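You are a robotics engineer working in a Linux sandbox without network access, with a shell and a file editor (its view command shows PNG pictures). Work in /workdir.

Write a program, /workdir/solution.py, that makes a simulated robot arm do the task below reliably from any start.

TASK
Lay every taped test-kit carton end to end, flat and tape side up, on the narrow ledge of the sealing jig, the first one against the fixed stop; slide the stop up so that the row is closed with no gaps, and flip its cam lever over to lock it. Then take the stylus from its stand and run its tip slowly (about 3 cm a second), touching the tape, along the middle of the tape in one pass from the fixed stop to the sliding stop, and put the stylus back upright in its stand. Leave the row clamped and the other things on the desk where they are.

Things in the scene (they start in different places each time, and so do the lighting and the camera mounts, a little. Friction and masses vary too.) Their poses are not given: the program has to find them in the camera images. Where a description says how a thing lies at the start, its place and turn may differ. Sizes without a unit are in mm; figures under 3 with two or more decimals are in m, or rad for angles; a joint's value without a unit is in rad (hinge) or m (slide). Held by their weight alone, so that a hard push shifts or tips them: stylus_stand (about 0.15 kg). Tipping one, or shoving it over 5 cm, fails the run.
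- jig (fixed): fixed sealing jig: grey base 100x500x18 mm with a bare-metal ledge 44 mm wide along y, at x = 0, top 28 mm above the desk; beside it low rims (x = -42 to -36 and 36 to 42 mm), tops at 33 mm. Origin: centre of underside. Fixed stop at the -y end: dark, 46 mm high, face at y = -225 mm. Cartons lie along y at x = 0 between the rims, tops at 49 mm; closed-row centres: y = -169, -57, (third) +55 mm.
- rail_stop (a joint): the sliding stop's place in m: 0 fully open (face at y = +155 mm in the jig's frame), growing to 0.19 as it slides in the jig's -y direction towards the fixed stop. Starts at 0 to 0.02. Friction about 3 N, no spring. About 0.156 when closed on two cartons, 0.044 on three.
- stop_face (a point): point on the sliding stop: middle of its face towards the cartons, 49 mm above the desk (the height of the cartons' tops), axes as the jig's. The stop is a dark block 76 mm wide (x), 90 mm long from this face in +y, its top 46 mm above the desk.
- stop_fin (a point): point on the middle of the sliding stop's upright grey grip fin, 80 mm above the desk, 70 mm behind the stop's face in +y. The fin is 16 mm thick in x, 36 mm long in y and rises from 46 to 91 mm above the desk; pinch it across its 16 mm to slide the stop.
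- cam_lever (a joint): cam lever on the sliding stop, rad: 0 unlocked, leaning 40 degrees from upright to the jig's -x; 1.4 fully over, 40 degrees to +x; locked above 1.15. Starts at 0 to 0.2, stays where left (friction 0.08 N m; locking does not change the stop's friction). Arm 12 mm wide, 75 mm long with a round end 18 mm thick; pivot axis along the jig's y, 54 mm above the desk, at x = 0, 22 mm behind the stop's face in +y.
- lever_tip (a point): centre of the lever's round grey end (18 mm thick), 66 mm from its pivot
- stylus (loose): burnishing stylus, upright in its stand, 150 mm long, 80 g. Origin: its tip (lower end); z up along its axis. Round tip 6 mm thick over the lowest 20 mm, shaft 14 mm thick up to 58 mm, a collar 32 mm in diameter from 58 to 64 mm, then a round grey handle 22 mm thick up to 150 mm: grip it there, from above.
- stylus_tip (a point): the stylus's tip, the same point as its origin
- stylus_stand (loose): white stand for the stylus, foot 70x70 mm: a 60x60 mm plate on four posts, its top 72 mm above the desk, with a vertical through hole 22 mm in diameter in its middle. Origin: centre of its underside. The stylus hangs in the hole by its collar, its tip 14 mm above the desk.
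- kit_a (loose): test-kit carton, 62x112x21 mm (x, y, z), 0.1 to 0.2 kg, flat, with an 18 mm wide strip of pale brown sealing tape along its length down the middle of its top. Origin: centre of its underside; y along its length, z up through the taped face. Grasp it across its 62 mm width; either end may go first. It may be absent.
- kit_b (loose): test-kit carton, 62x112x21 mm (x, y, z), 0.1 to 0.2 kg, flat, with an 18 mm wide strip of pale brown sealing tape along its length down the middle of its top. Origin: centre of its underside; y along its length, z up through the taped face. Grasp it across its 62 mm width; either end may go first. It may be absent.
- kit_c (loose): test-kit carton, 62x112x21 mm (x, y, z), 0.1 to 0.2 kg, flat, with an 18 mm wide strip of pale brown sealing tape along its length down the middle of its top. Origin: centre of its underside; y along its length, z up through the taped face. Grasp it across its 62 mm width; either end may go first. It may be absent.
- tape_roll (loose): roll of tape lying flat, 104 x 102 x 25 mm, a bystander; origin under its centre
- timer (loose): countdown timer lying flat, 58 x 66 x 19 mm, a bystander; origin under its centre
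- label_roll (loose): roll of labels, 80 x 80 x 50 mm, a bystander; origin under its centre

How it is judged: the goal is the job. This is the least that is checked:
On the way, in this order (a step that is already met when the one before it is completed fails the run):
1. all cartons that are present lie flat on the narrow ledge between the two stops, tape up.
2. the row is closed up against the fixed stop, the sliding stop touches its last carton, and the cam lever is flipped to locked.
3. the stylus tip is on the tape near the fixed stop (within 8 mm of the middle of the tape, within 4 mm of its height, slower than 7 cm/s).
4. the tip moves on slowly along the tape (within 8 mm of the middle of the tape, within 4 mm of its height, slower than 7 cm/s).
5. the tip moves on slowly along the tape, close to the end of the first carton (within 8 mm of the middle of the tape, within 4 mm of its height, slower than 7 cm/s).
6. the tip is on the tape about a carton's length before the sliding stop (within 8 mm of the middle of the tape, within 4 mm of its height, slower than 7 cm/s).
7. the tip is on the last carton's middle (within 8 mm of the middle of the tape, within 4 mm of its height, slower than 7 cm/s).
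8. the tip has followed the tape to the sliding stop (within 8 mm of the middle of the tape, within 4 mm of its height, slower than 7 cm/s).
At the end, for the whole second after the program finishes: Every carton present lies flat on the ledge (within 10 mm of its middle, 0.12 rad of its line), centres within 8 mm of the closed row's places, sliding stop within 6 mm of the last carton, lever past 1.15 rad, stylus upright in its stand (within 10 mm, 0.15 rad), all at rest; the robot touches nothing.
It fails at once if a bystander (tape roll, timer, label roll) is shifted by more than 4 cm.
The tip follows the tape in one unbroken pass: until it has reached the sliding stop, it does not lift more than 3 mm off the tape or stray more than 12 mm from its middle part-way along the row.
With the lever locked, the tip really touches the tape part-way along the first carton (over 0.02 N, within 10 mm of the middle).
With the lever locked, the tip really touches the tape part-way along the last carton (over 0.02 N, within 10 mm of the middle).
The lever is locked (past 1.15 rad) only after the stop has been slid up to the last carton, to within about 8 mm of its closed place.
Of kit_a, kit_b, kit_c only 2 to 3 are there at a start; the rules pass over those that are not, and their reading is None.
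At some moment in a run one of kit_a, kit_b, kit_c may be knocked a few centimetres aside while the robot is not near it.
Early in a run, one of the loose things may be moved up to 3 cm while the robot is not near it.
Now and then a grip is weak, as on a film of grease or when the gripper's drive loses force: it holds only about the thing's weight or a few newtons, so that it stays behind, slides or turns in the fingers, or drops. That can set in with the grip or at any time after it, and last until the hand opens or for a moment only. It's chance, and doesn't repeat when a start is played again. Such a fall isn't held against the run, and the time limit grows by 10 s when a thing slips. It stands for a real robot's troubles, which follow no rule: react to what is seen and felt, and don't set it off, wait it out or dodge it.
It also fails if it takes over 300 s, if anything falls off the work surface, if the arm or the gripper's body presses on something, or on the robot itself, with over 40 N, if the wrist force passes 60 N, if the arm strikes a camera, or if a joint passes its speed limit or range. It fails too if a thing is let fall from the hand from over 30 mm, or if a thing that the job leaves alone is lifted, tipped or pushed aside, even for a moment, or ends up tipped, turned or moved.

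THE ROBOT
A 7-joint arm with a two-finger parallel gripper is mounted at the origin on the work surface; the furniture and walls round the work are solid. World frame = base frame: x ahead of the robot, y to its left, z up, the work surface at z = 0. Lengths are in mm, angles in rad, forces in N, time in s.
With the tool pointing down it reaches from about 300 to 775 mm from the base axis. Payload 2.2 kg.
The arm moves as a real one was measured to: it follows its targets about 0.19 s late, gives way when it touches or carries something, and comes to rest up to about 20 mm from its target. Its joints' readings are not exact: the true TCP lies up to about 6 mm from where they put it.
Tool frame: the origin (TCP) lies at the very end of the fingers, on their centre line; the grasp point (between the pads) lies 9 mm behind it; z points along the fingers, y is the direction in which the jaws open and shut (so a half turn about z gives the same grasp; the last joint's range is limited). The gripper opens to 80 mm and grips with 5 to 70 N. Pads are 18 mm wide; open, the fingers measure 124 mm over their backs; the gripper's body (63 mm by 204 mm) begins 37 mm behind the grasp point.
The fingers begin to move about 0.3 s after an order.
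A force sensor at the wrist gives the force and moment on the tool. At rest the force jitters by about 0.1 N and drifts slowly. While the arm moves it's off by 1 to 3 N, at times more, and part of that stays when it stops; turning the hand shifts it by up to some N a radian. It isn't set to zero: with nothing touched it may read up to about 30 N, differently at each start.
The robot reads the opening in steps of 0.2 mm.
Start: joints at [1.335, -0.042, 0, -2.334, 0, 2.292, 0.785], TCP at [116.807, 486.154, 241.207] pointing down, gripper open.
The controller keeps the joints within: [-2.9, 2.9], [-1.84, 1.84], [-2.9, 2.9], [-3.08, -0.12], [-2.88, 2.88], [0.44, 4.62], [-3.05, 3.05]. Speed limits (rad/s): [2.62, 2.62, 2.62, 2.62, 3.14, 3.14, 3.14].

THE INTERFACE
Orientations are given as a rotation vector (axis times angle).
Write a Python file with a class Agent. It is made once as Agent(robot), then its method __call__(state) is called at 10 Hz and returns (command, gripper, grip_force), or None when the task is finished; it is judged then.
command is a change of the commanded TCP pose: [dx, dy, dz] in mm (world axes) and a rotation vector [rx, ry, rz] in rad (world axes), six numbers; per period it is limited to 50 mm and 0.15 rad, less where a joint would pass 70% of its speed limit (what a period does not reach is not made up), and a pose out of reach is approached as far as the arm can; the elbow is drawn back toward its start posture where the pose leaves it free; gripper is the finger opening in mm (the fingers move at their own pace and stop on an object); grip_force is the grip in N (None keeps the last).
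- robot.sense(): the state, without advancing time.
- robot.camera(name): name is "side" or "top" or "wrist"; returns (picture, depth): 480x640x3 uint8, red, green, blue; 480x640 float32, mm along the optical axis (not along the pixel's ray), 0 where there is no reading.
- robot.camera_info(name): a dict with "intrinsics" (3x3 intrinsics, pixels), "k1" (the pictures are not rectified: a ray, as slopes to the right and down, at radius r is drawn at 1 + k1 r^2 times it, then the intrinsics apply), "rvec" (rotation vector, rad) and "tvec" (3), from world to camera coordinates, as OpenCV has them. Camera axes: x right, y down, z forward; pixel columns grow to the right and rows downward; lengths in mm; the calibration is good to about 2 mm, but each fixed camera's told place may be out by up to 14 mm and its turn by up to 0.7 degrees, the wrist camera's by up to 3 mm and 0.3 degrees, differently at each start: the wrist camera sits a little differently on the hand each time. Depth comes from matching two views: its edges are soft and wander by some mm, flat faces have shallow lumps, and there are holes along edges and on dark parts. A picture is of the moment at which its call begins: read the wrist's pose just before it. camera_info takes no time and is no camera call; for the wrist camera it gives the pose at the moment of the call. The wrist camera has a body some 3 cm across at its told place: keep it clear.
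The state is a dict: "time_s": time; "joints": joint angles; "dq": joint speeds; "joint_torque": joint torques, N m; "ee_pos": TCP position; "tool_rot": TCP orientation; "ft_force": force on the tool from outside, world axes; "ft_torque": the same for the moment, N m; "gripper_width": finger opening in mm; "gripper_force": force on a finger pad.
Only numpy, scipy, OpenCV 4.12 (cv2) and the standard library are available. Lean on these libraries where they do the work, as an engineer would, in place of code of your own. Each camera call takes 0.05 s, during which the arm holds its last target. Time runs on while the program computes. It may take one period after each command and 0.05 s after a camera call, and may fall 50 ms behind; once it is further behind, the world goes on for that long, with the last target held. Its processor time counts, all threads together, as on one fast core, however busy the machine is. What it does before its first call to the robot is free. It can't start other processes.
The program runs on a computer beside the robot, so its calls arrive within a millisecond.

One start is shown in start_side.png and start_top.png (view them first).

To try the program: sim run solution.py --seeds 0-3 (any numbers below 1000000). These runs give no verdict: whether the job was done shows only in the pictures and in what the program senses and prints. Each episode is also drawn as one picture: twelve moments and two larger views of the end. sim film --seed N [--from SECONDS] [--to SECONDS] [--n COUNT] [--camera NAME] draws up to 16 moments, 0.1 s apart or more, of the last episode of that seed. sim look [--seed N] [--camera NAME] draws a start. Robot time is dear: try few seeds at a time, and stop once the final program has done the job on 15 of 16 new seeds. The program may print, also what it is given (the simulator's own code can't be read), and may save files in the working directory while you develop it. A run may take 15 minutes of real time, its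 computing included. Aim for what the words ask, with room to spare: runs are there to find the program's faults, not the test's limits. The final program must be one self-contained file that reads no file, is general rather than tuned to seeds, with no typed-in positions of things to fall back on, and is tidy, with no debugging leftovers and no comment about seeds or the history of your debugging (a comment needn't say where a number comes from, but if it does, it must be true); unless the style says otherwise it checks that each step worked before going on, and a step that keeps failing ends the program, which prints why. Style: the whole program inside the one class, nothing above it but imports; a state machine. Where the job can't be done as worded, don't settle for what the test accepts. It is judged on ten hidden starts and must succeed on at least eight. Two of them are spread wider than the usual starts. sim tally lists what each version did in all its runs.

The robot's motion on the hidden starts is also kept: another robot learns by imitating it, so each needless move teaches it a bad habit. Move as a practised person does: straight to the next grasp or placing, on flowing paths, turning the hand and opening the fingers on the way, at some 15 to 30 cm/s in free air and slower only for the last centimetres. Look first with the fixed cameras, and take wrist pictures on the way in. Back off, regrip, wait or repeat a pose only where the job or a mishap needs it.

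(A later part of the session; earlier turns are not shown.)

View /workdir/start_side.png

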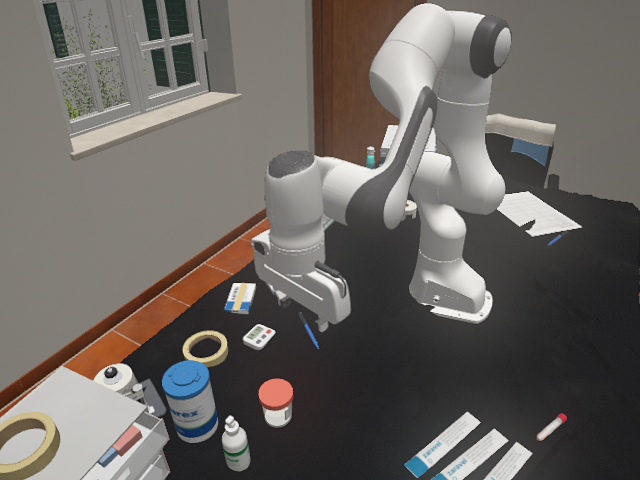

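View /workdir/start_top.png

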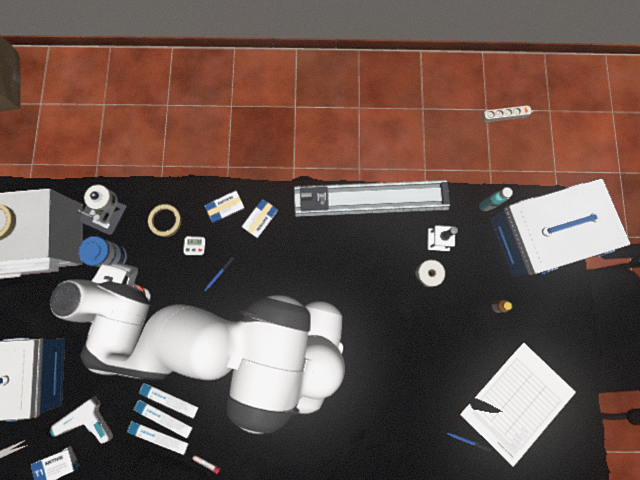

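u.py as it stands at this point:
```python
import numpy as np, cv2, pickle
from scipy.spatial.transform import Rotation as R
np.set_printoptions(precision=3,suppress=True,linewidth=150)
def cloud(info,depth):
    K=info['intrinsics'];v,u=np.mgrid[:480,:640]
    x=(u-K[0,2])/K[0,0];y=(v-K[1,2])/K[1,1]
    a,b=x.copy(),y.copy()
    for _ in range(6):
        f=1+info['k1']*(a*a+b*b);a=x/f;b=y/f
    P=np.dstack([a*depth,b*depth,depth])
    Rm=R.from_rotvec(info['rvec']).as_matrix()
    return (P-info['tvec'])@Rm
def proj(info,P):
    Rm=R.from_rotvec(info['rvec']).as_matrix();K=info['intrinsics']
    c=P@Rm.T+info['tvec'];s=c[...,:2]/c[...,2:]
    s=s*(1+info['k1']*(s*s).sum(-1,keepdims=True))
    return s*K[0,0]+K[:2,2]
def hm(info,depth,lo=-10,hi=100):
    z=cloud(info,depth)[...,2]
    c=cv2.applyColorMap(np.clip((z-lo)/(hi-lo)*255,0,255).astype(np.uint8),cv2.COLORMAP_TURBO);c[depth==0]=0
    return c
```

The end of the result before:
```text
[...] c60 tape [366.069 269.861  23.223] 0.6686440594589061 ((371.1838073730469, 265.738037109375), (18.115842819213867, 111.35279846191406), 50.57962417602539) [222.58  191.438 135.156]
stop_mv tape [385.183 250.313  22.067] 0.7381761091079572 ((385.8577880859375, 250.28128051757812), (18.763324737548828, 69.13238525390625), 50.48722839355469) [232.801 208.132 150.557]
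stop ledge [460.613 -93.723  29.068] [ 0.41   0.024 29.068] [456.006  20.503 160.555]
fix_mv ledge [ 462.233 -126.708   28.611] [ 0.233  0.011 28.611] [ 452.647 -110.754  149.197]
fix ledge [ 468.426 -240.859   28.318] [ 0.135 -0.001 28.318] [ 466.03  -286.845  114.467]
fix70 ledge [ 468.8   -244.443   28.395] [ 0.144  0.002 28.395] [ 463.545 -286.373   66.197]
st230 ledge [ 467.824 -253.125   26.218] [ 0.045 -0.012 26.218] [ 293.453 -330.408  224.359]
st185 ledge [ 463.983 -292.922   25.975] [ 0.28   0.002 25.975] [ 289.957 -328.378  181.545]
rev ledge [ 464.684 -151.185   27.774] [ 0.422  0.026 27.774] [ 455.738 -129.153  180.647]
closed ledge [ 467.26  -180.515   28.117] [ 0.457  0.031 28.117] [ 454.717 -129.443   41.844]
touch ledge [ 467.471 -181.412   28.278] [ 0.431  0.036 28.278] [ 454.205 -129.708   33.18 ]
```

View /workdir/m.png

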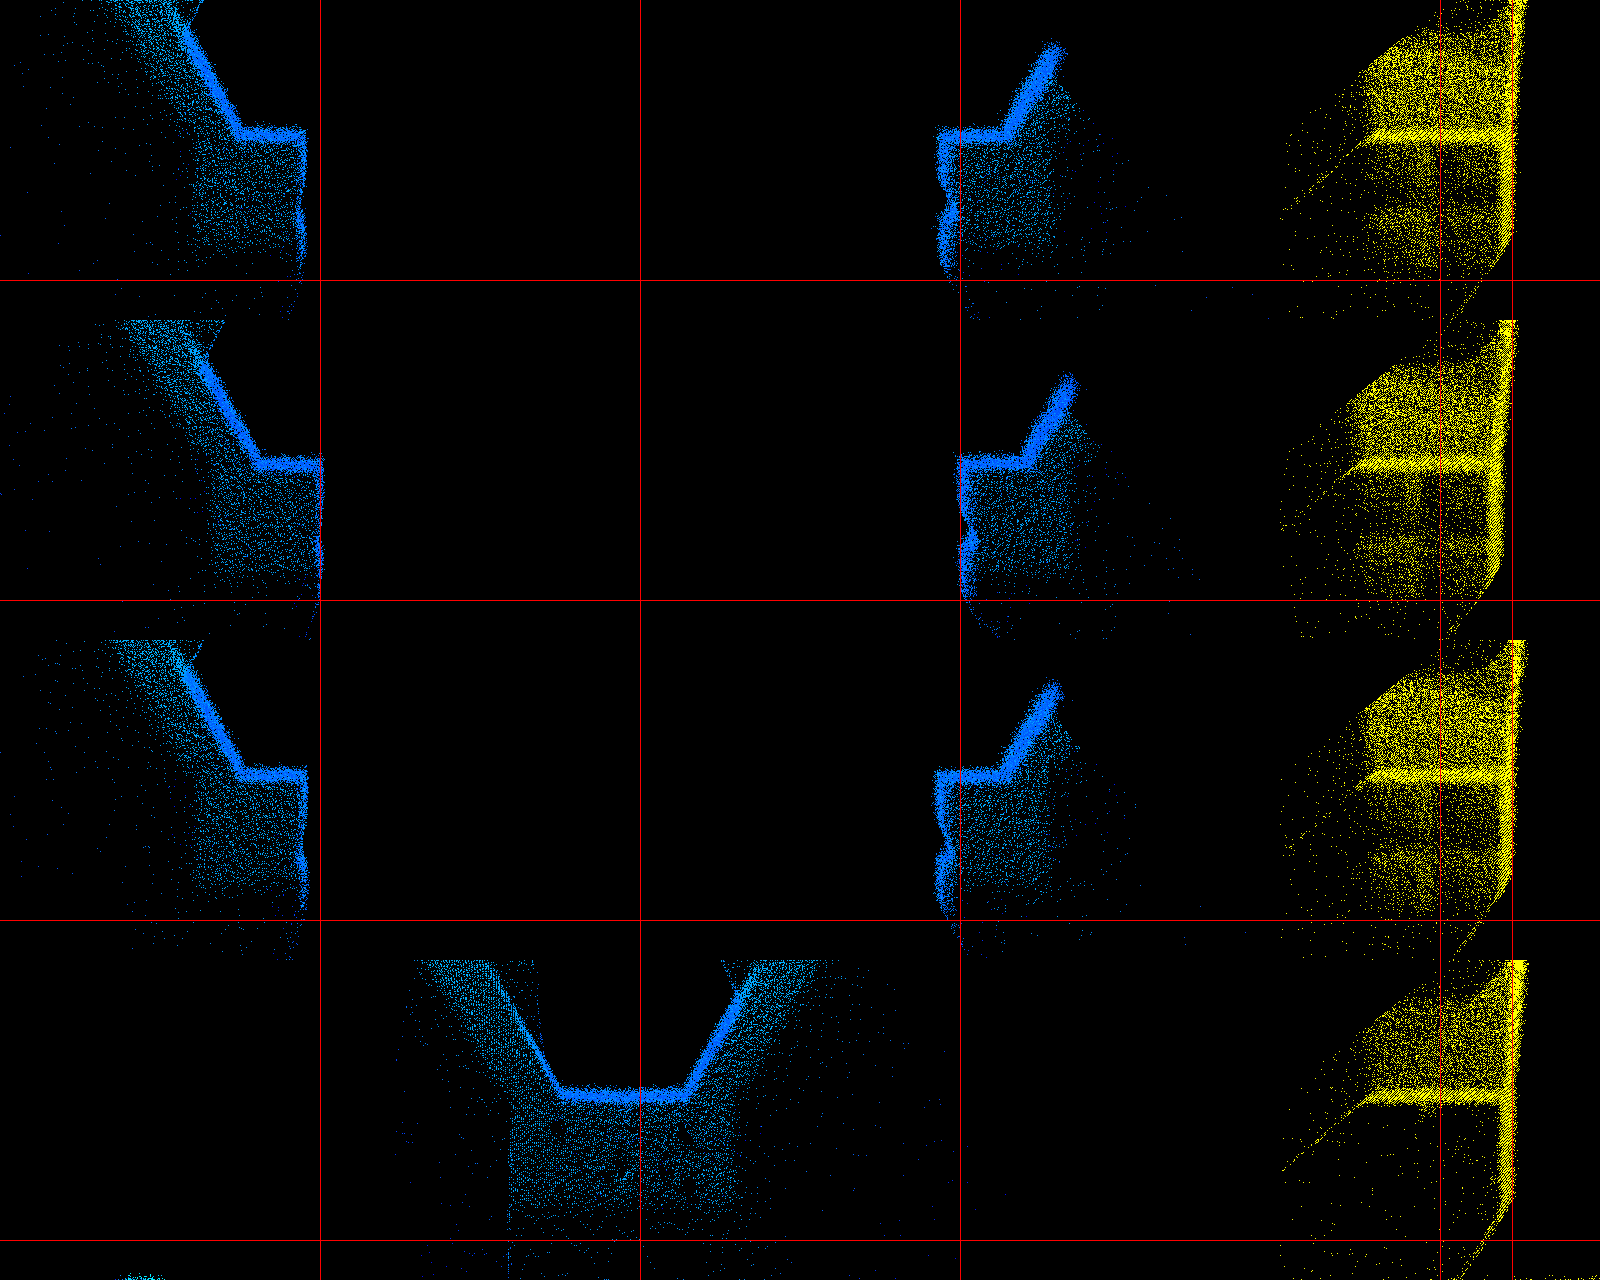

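```bash
cd /workdir; mkdir -p looks; for s in $(seq 10 49); do f=$(sim look --seed $s --camera top | cut -d' ' -f2); mv $f looks/$s.png; done; python3 -c "
import cv2,numpy as np
im=[cv2.putText(cv2.imread(f'looks/{i}.png')[150:310,60:540].copy(),str(i),(220,140),0,.6,(0,255,0),1) for i in range(10,50)]
cv2.imwrite('m.png',np.vstack([np.hstack(im[i:i+4]) for i in range(0,40,4)]))"
```

View /workdir/m.png

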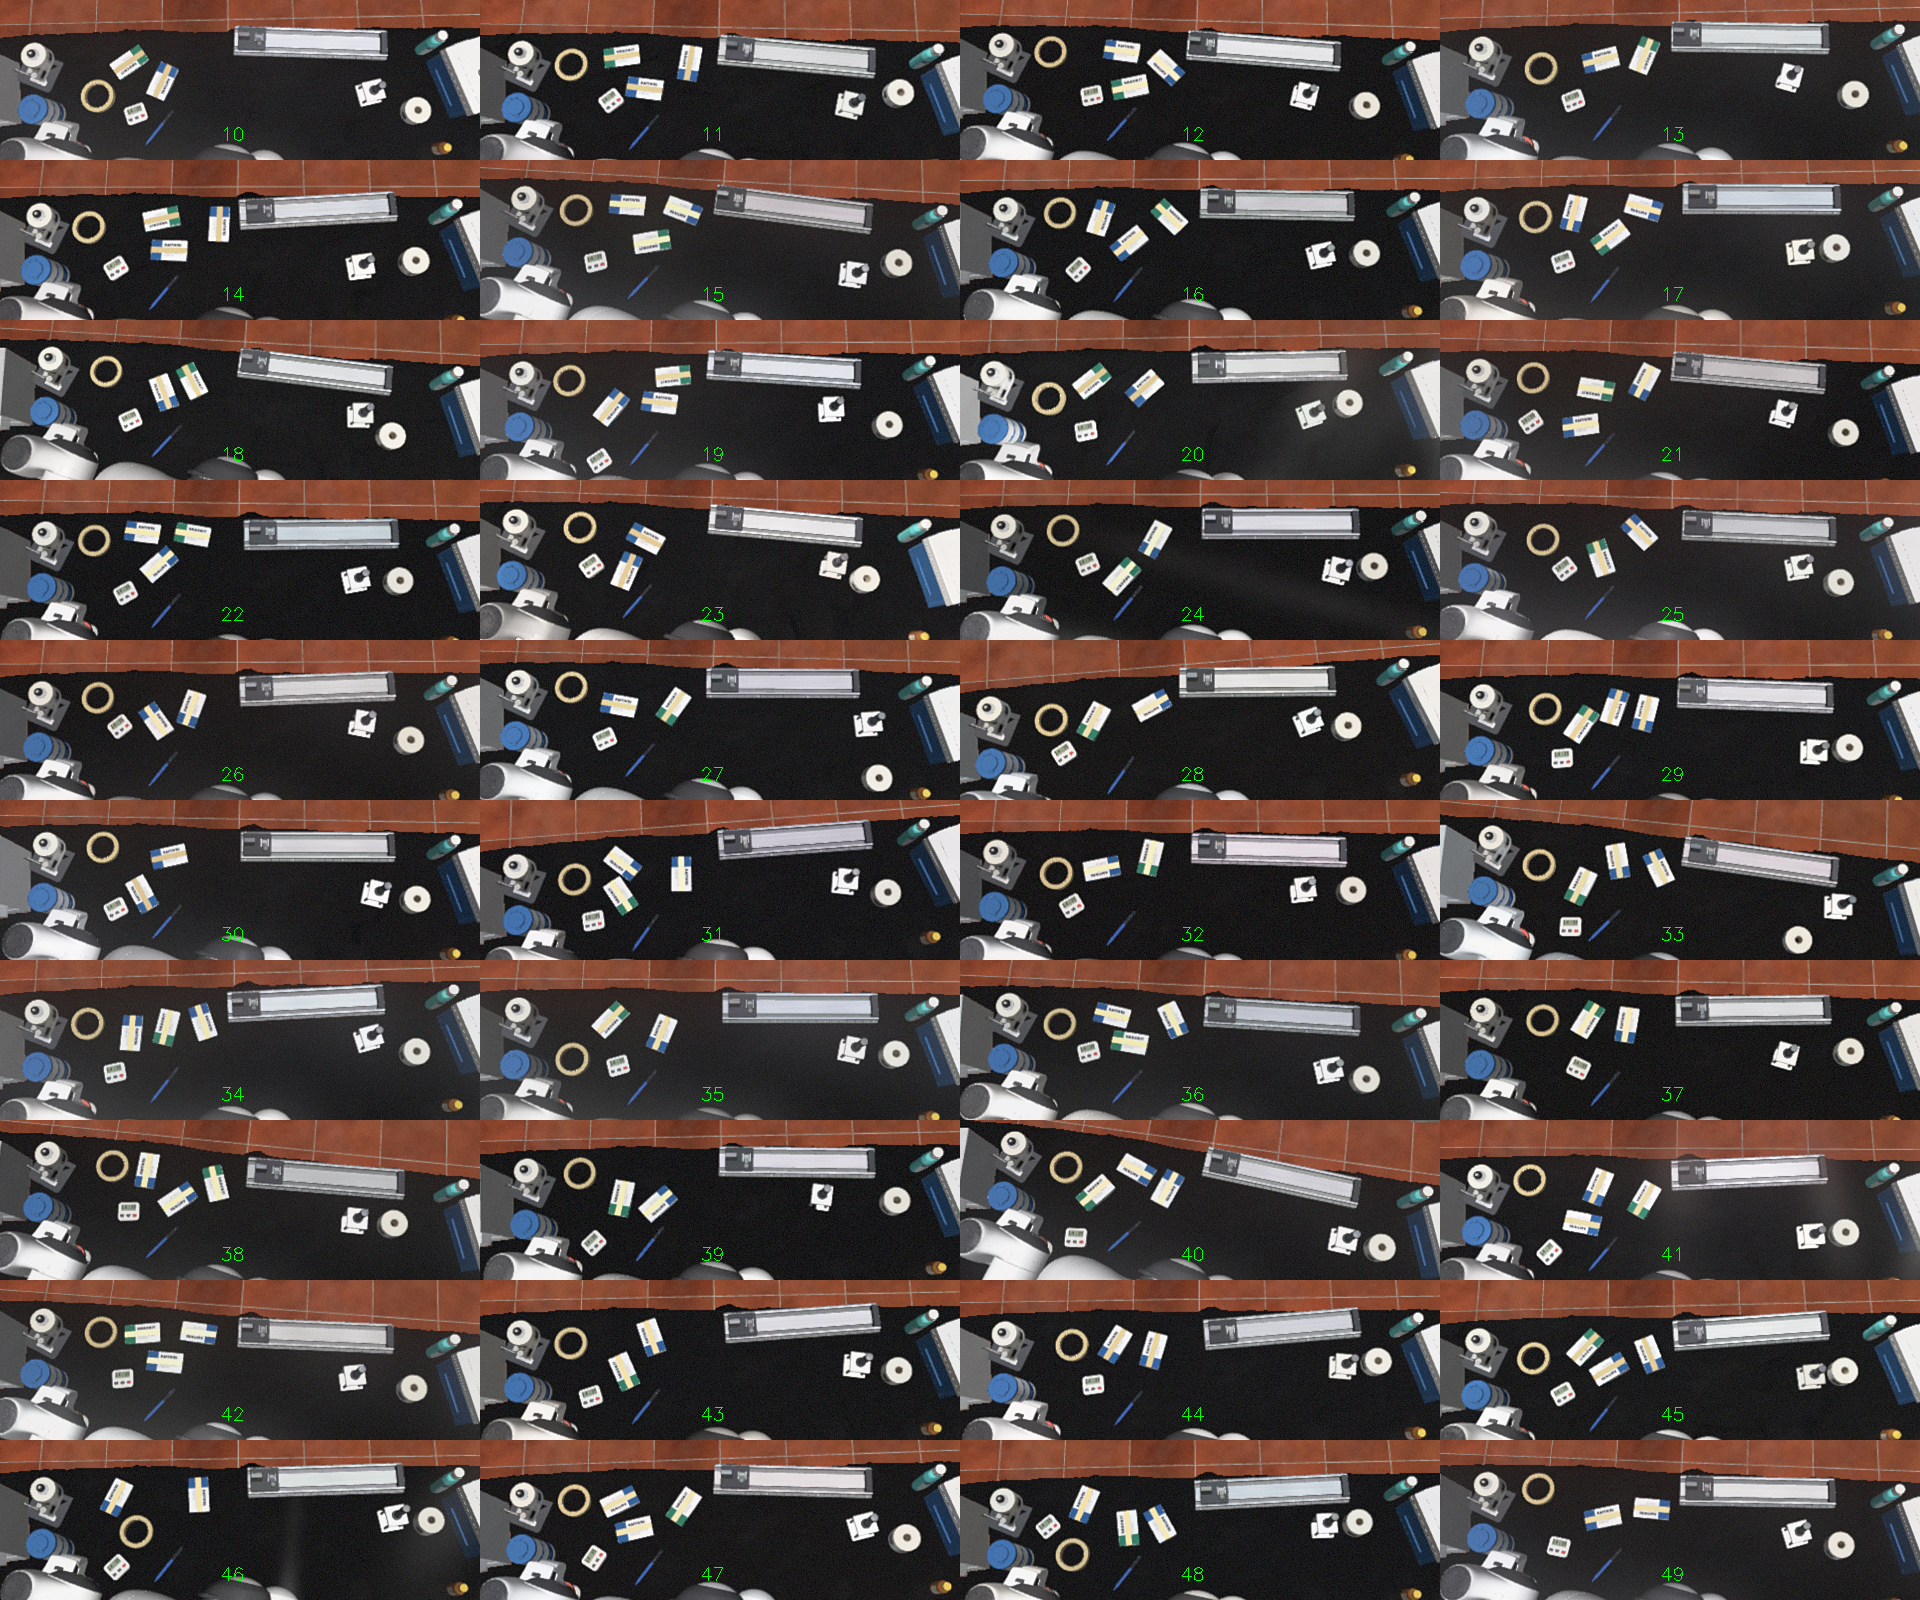

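```bash
cd /workdir; cat >> u.py <<'E'
DH=[(0,333,0),(0,0,-1),(0,316,1),(82.5,0,1),(-82.5,384,-1),(0,0,1),(88,0,1)]
def fk(q):
    T=np.eye(4);ax=[];o=[]
    for (a,d,s),t in zip(DH,q):
        ca,sa=(1,0) if s==0 else (0,s);c,n=np.cos(t),np.sin(t)
        T=T@np.array([[c,-n,0,a],[n*ca,c*ca,-sa,-d*sa],[n*sa,c*sa,ca,d*ca],[0,0,0,1]]);ax.append(T[:3,2]);o.append(T[:3,3])
    p=T[:3,3]+T[:3,2]*(107+112.4);ax=np.array(ax)
    return p,T[:3,:3]@R.from_euler('z',-np.pi/4).as_matrix(),np.vstack([np.cross(ax,p-np.array(o)).T,ax.T])
def plot(series,t,fn,H=170,W=1800):
    rows=[];cols=[(0,0,255),(0,160,0),(255,0,0),(0,0,0),(200,0,200),(0,160,200),(200,160,0)]
    for name,Y in series:
        Y=np.asarray(Y,float).reshape(len(t),-1);a=np.full((H,W,3),255,np.uint8);lo,hi=np.nanmin(Y),np.nanmax(Y)
        X=(t-t[0])/(t[-1]-t[0])*(W-1);f=lambda y:(H-5)-(y-lo)/(hi-lo+1e-9)*(H-10)
        for s in range(int(t[0])+1,int(t[-1])+1):
            x=int((s-t[0])/(t[-1]-t[0])*(W-1));a[:,x]=225;cv2.putText(a,str(s),(x,H-3),0,.3,(0,0,0))
        if lo<0<hi:a[int(f(0))]=150
        for k in range(Y.shape[1]):cv2.polylines(a,[np.c_[X,f(Y[:,k])].astype(np.int32)],False,cols[k],1,cv2.LINE_AA)
        cv2.putText(a,'%s %.3g..%.3g'%(name,lo,hi),(5,15),0,.5,(0,0,0));a[-1]=0;rows.append(a)
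    cv2.imwrite(fn,np.vstack(rows))
E
cat > a2.py <<'E'
from u import *
from scipy.optimize import least_squares
from scipy.signal import lfilter,cont2discrete
log,pics=pickle.load(open('d/p1.pkl','rb'))
log=[l for l in log if l[0]['time_s']<27.3]
t=np.array([l[0]['time_s'] for l in log]);q=np.array([l[0]['joints'] for l in log]);dq=np.array([l[0]['dq'] for l in log])
F=[fk(x) for x in q];print(F[100][0]-log[100][0]['ee_pos'],(R.from_matrix(F[100][1]).inv()*R.from_rotvec(log[100][0]['tool_rot'])).as_rotvec())
J=np.array([f[2] for f in F])
def pose(st):
    return np.r_[st['ee_pos'],(R.from_rotvec(st['tool_rot'])*R.from_euler('x',np.pi)).as_euler('xyz')]
M=np.array([pose(l[0]) for l in log]);C=np.array([np.r_[l[1],0,0,l[2]] for l in log])
# command k is applied over (t[k+1]-0.1, t[k+1])
tt=np.arange(0,t[-1],.01);kt=np.ravel(np.c_[t[1:]-.1,t[1:]]);kv=np.vstack([C[0],np.repeat(C[:-1],2,0)[:-1]])
U=np.array([np.interp(tt,kt,kv[:,k]) for k in range(6)]).T
def model(x):
    d,w,z=x[:3];b,a,_=cont2discrete(([w*w],[1,2*z*w,w*w]),.01,'bilinear')
    Y=lfilter(b.ravel(),a,U-U[0],axis=0)+U[0]
    return np.array([np.interp(t-d,tt,Y[:,k]) for k in range(6)]).T
def fric(w):
    s=np.zeros(7);S=[s]
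    for k in range(1,len(q)):
        d=q[k]-q[k-1];s=s+(np.sign(d)-s)*(1-np.exp(-abs(d)/w));S.append(s)
    return np.array(S)
Wt=np.r_[1,1,1,150,150,150]
def res(x):
    E=M-model(x);p=E+np.einsum('nij,nj->ni',J,fric(np.exp(x[3]))*x[4:11]/1000+x[11:18]/1000)
    return (p*Wt).ravel()
r=least_squares(res,np.r_[.05,15,.8,-7,np.ones(7)*5,np.zeros(7)],loss='soft_l1');print(r.x)
E=M-model(r.x);P=res(r.x).reshape(-1,6)
Je=np.array([np.linalg.lstsq(np.delete(j,2,1),e,rcond=None)[0] for j,e in zip(J,E)])
plot([('err',E[:,:3]),('rot',E[:,3:]),('res',P[:,:3]),('resrot',P[:,3:]/150),('dq1357',np.clip(dq[:,::2],-.05,.05)),('dq246',np.clip(dq[:,1::2],-.05,.05)),('e246',Je[:,[1,2,4]]),('e157',Je[:,[0,3,5]]),('q3,5',q[:,[2,4]])],t,'m.png')
E
python3 a2.py
```

View /workdir/m.png

```text
[-0.001 -0.003 -0.2  ] [-0.  0.  0.]
[  0.098  10.573   0.503  -7.646   1.875   7.955  -3.101   6.476  -0.498  15.023  11.632  -3.163  -8.898   7.013   7.742 -19.355 -23.614  16.128]
```

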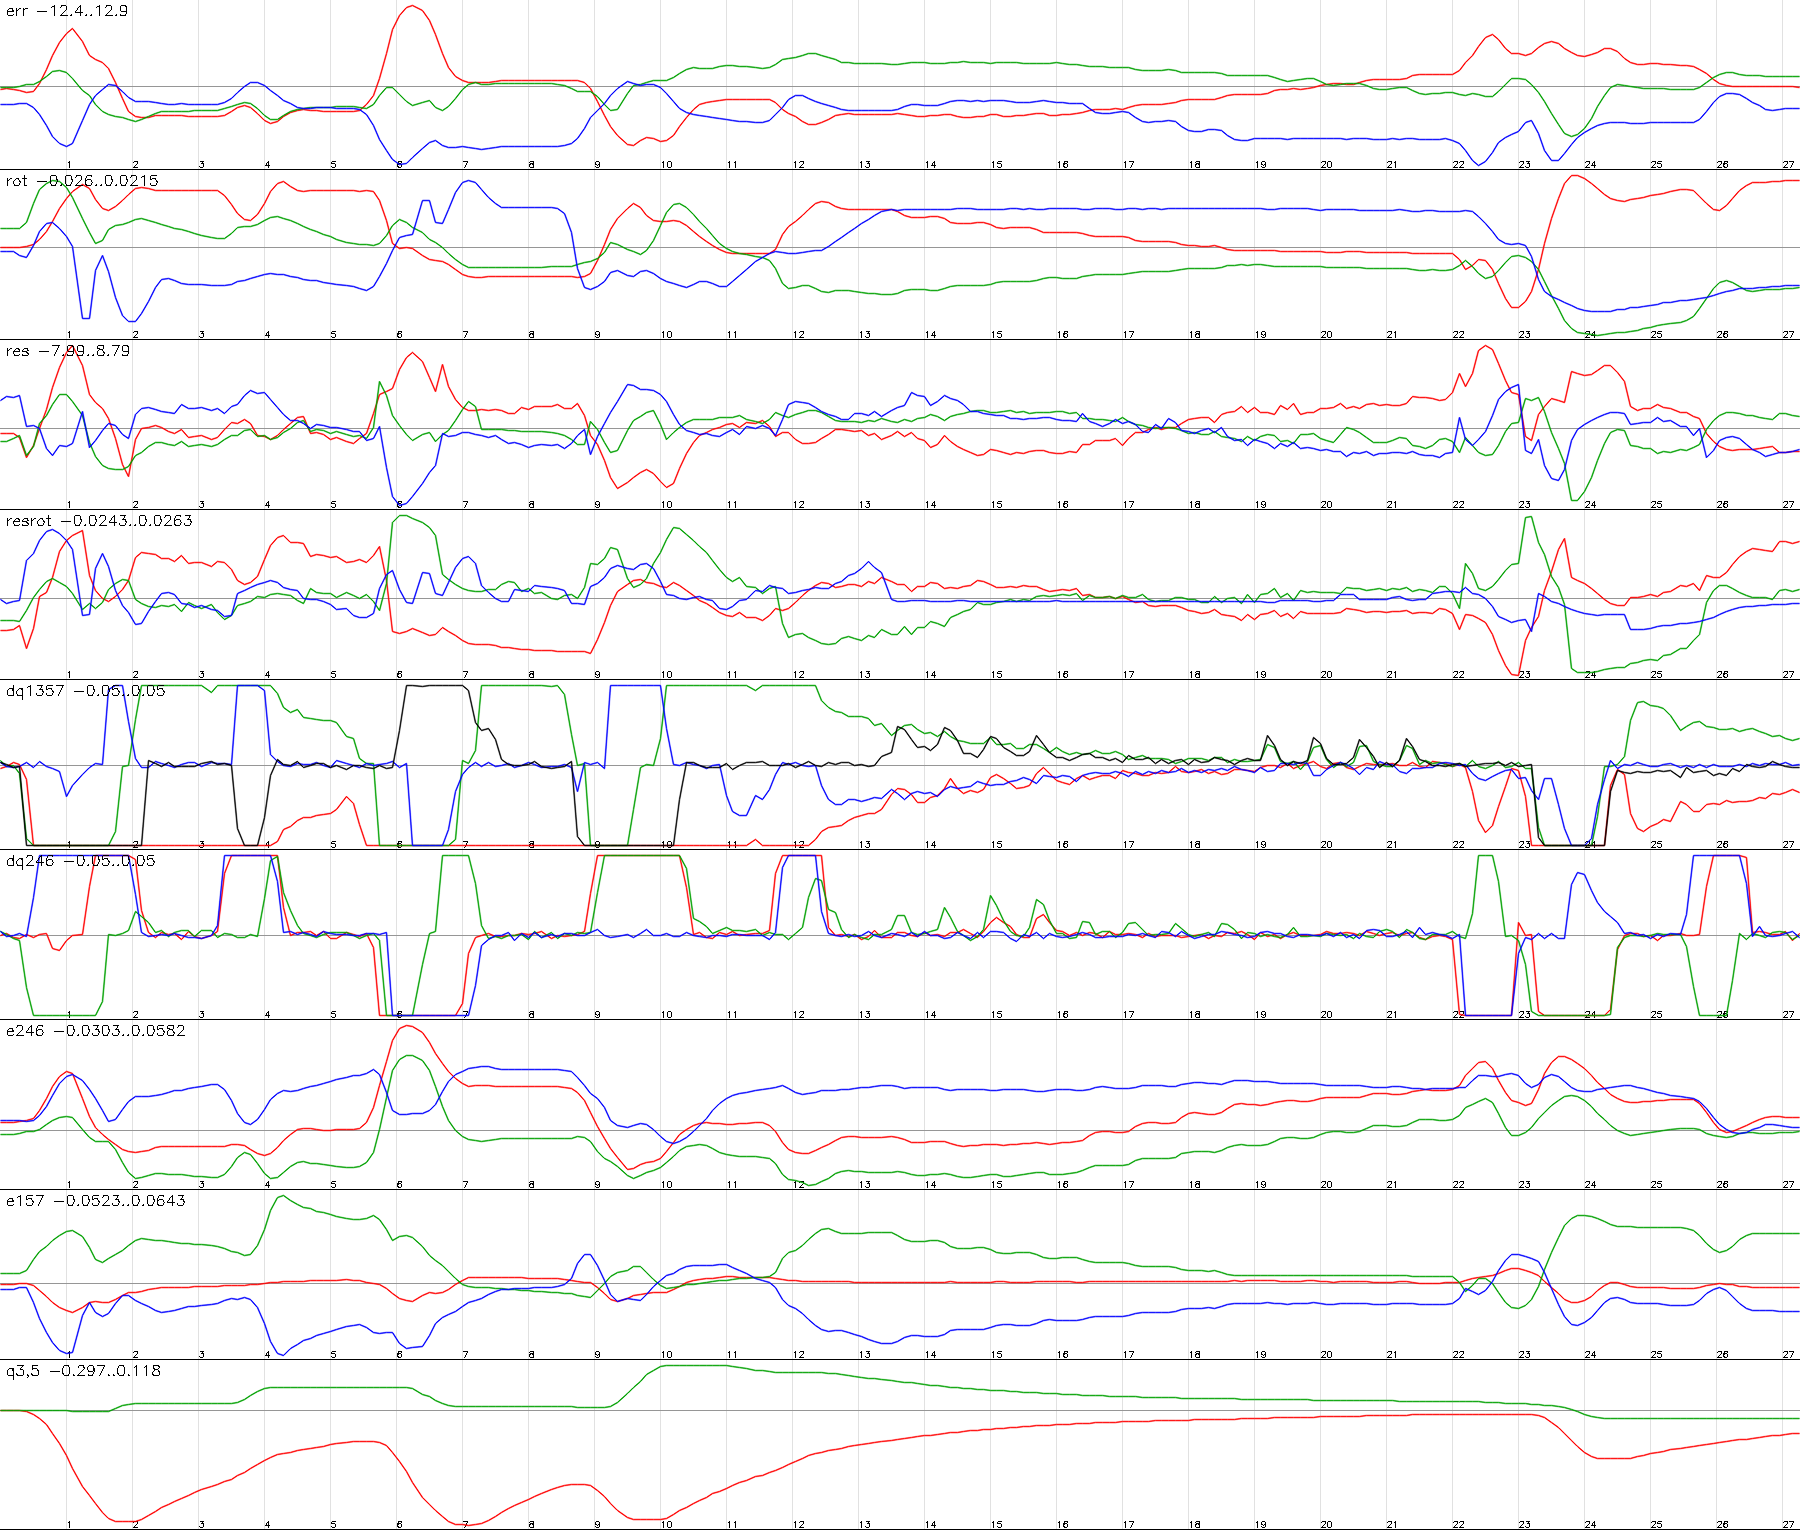

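```bash
cd /workdir; python3 - <<'E'
s=open('a2.py').read()
s=s.replace("(R.from_rotvec(st['tool_rot'])*R.from_euler('x',np.pi)).as_euler('xyz')]","(R.from_rotvec(st['tool_rot'])*R.from_euler('x',np.pi)).as_euler('zxy')[[1,2,0]]]")
open('a2.py','w').write(s)
E
python3 a2.py
```

View /workdir/m.png

```text
[-0.001 -0.003 -0.2  ] [-0.  0.  0.]
[  0.094  11.048   0.542  -7.351   1.459   8.903  -2.186   6.404   5.37   21.338  13.98   -2.797 -13.353   5.051  -1.768  -5.83   -8.19    6.234]
```

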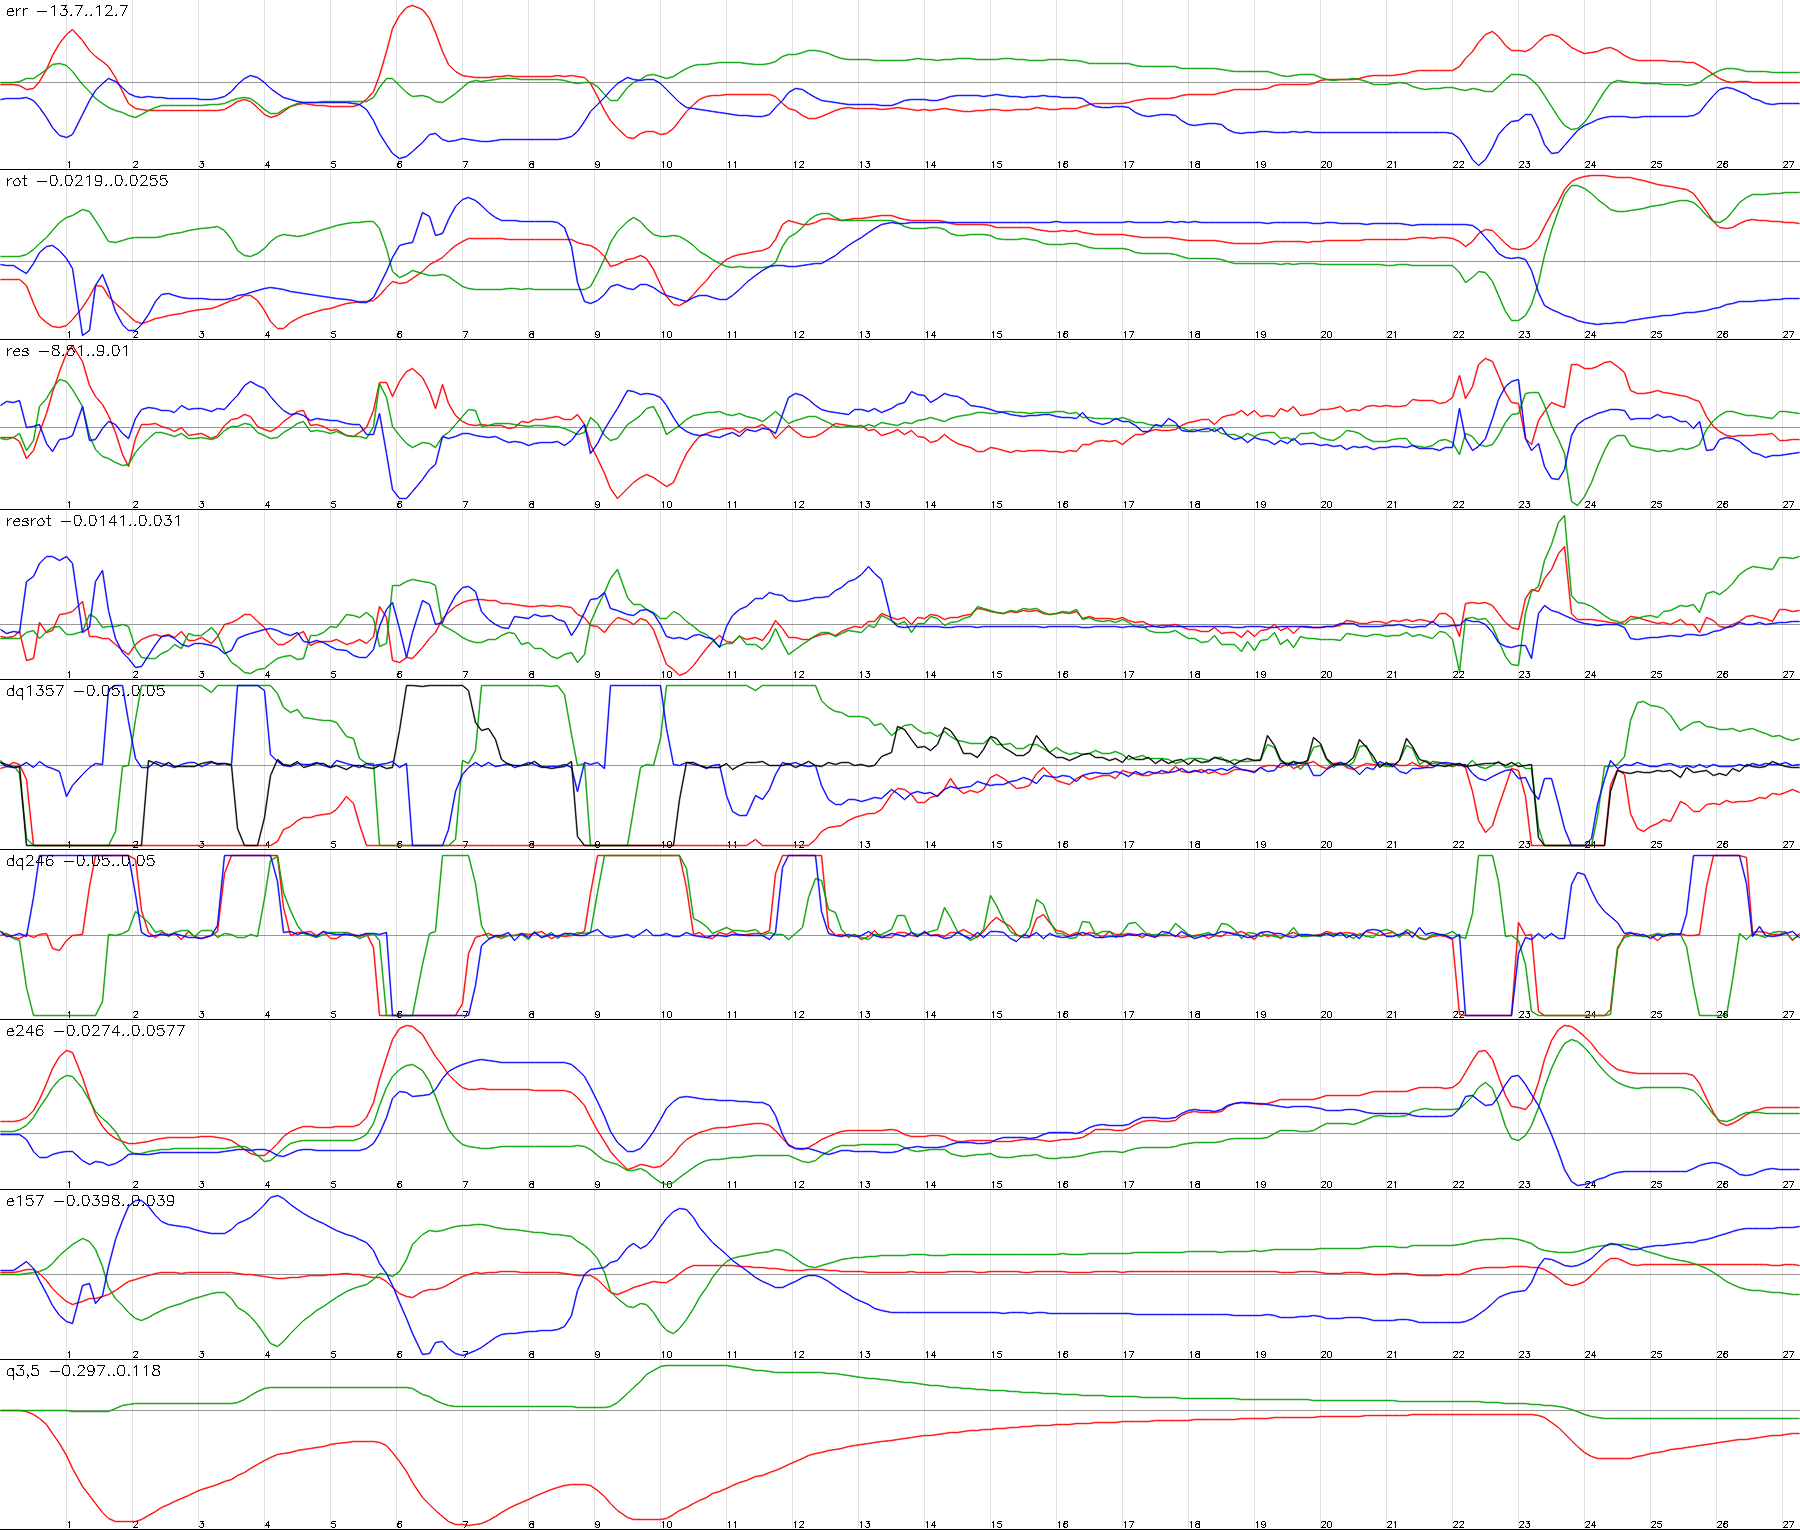

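```bash
cd /workdir; cat > a3.py <<'E'
from u import *
log,pics=pickle.load(open('d/p1.pkl','rb'))
rows=[]
for t,st,i,im,de in pics:
    if t not in('stop','fix','st185','rev'):continue
    P=cloud(i,de)[de>0];a=0.05;c=np.array([462,-133])
    X=(P[:,0]-c[0])*np.cos(a)+(P[:,1]-c[1])*np.sin(a);Y=-(P[:,0]-c[0])*np.sin(a)+(P[:,1]-c[1])*np.cos(a);Z=P[:,2]
    A=np.zeros((390,1700,3),np.uint8)
    for x in range(-280,281,10):A[:,850+3*x]=70 if x%50 else 140
    for z in range(0,130,10):A[389-3*z]=70
    m=(abs(X)<55)&(abs(Y)<280)&(Z>0)&(Z<129)
    for k,col in ((abs(X)>30,(0,255,0)),(abs(X)<25,(0,200,255))):
        A[(389-3*Z[m&k]).astype(int),(850+3*Y[m&k]).astype(int)]=col
    rows.append(A)
    for lo,hi,xa,xb in((26,31,-60,60),(31,36,-60,0),(31,36,0,60),(43,49,-60,60),(87,95,-20,20)):
        k=m&(Z>lo)&(Z<hi)&(X>xa)&(X<xb)
        if k.sum()>30:print(t,lo,np.percentile(X[k],[2,50,98]),np.percentile(Y[k],[.2,1,99,99.8]),np.median(Z[k]))
cv2.imwrite('m.png',np.vstack(rows))
E
python3 a3.py
```

View /workdir/m.png

```text
stop 26 [-29.695  11.918  52.82 ] [-49.155 -38.437 226.088 227.142] 30.000016274472756
stop 31 [-31.582 -24.16   -0.326] [-46.251 -41.327 223.963 224.989] 33.39997129116641
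stop 31 [ 1.051 22.855 54.018] [-47.41  -46.052 223.803 226.832] 31.953621212388672
stop 43 [-25.718   1.184  46.753] [125.839 129.793 214.11  214.999] 47.04287733073723
stop 87 [-15.624   7.833  16.269] [140.114 143.448 212.733 213.056] 91.36738871056588
fix 26 [-18.045  13.88   50.492] [-247.93  -245.195  -42.986  -42.036] 28.918054939175946
fix 31 [-29.563 -24.96   -0.974] [-268.193 -249.275  -44.12   -42.955] 33.67646554258714
fix 31 [ 1.557 48.572 54.535] [-247.755 -247.113  -45.257  -43.548] 32.38146533783687
fix 43 [-16.246  18.619  52.285] [-271.486 -270.389 -244.616 -244.214] 47.164748138980556
st185 26 [-32.253  -6.582  15.405] [-270.345 -260.947  -63.235  -61.246] 28.381772915399083
st185 31 [-31.811 -27.023 -11.597] [-269.088 -265.616  -65.243  -62.177] 32.580762907566985
st185 31 [ 0.084  8.961 18.102] [-273.781 -272.624 -244.159 -242.931] 33.33115018561082
st185 43 [-19.933  -6.728   9.192] [-277.345 -264.894 -245.064 -244.461] 47.011332057331906
rev 26 [-22.001  16.998  43.187] [-118.277 -114.152  126.082  202.763] 29.494016256175176
rev 31 [-27.268 -20.131  -7.336] [-120.682 -118.724  177.88   223.18 ] 33.99067234054702
rev 31 [ 1.581 25.627 54.555] [-118.664 -117.363  179.581  223.805] 31.658911257825658
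rev 43 [-22.483  23.662  47.741] [124.128 125.064 209.646 211.906] 45.00001520938089
rev 87 [-19.61  -15.094 -10.477] [139.339 139.723 154.25  157.125] 90.67477631327458
```

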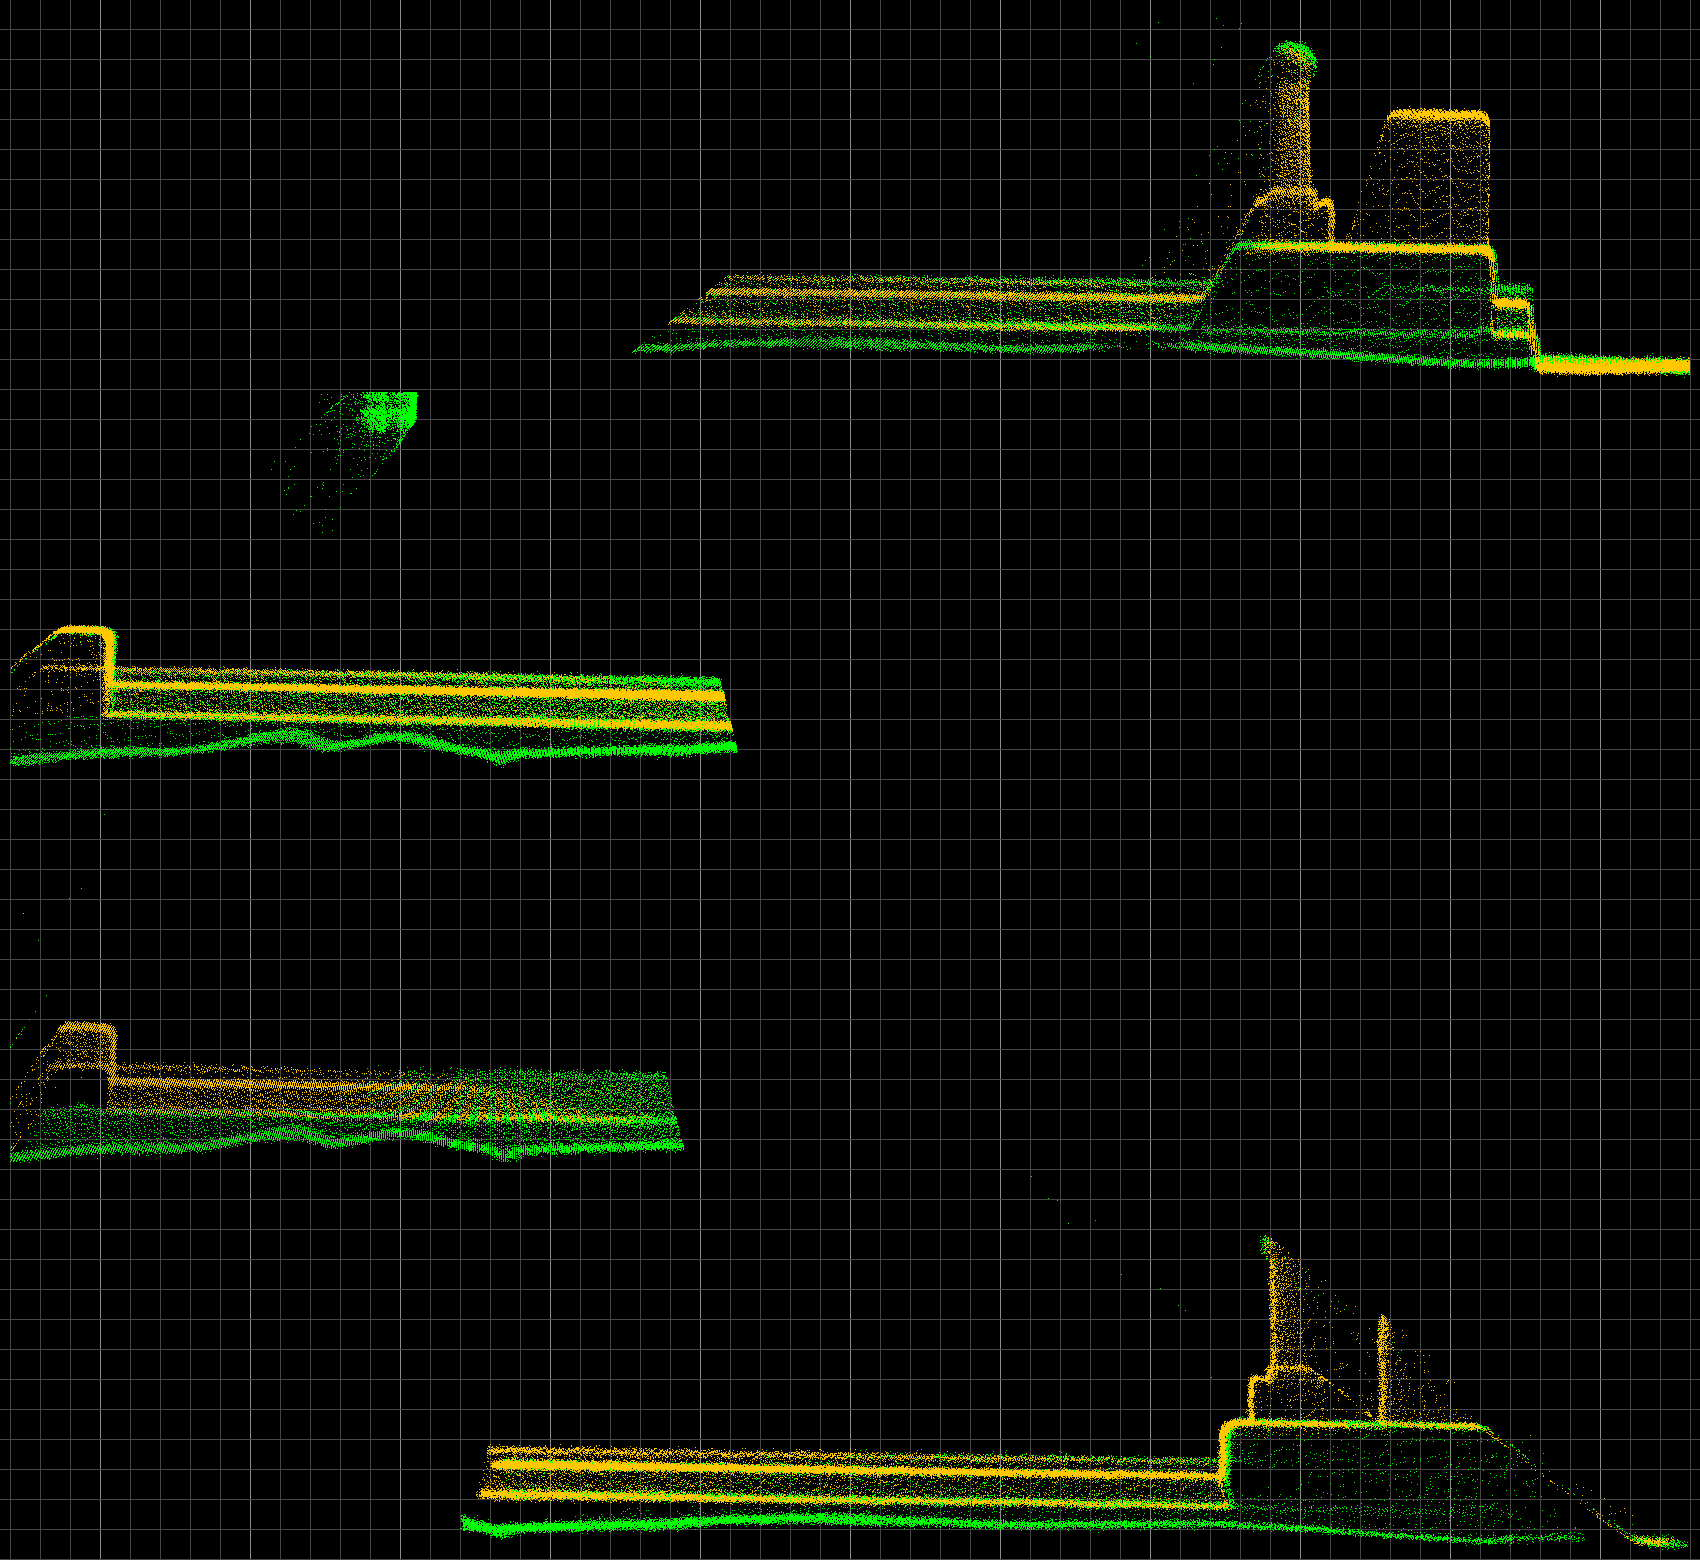

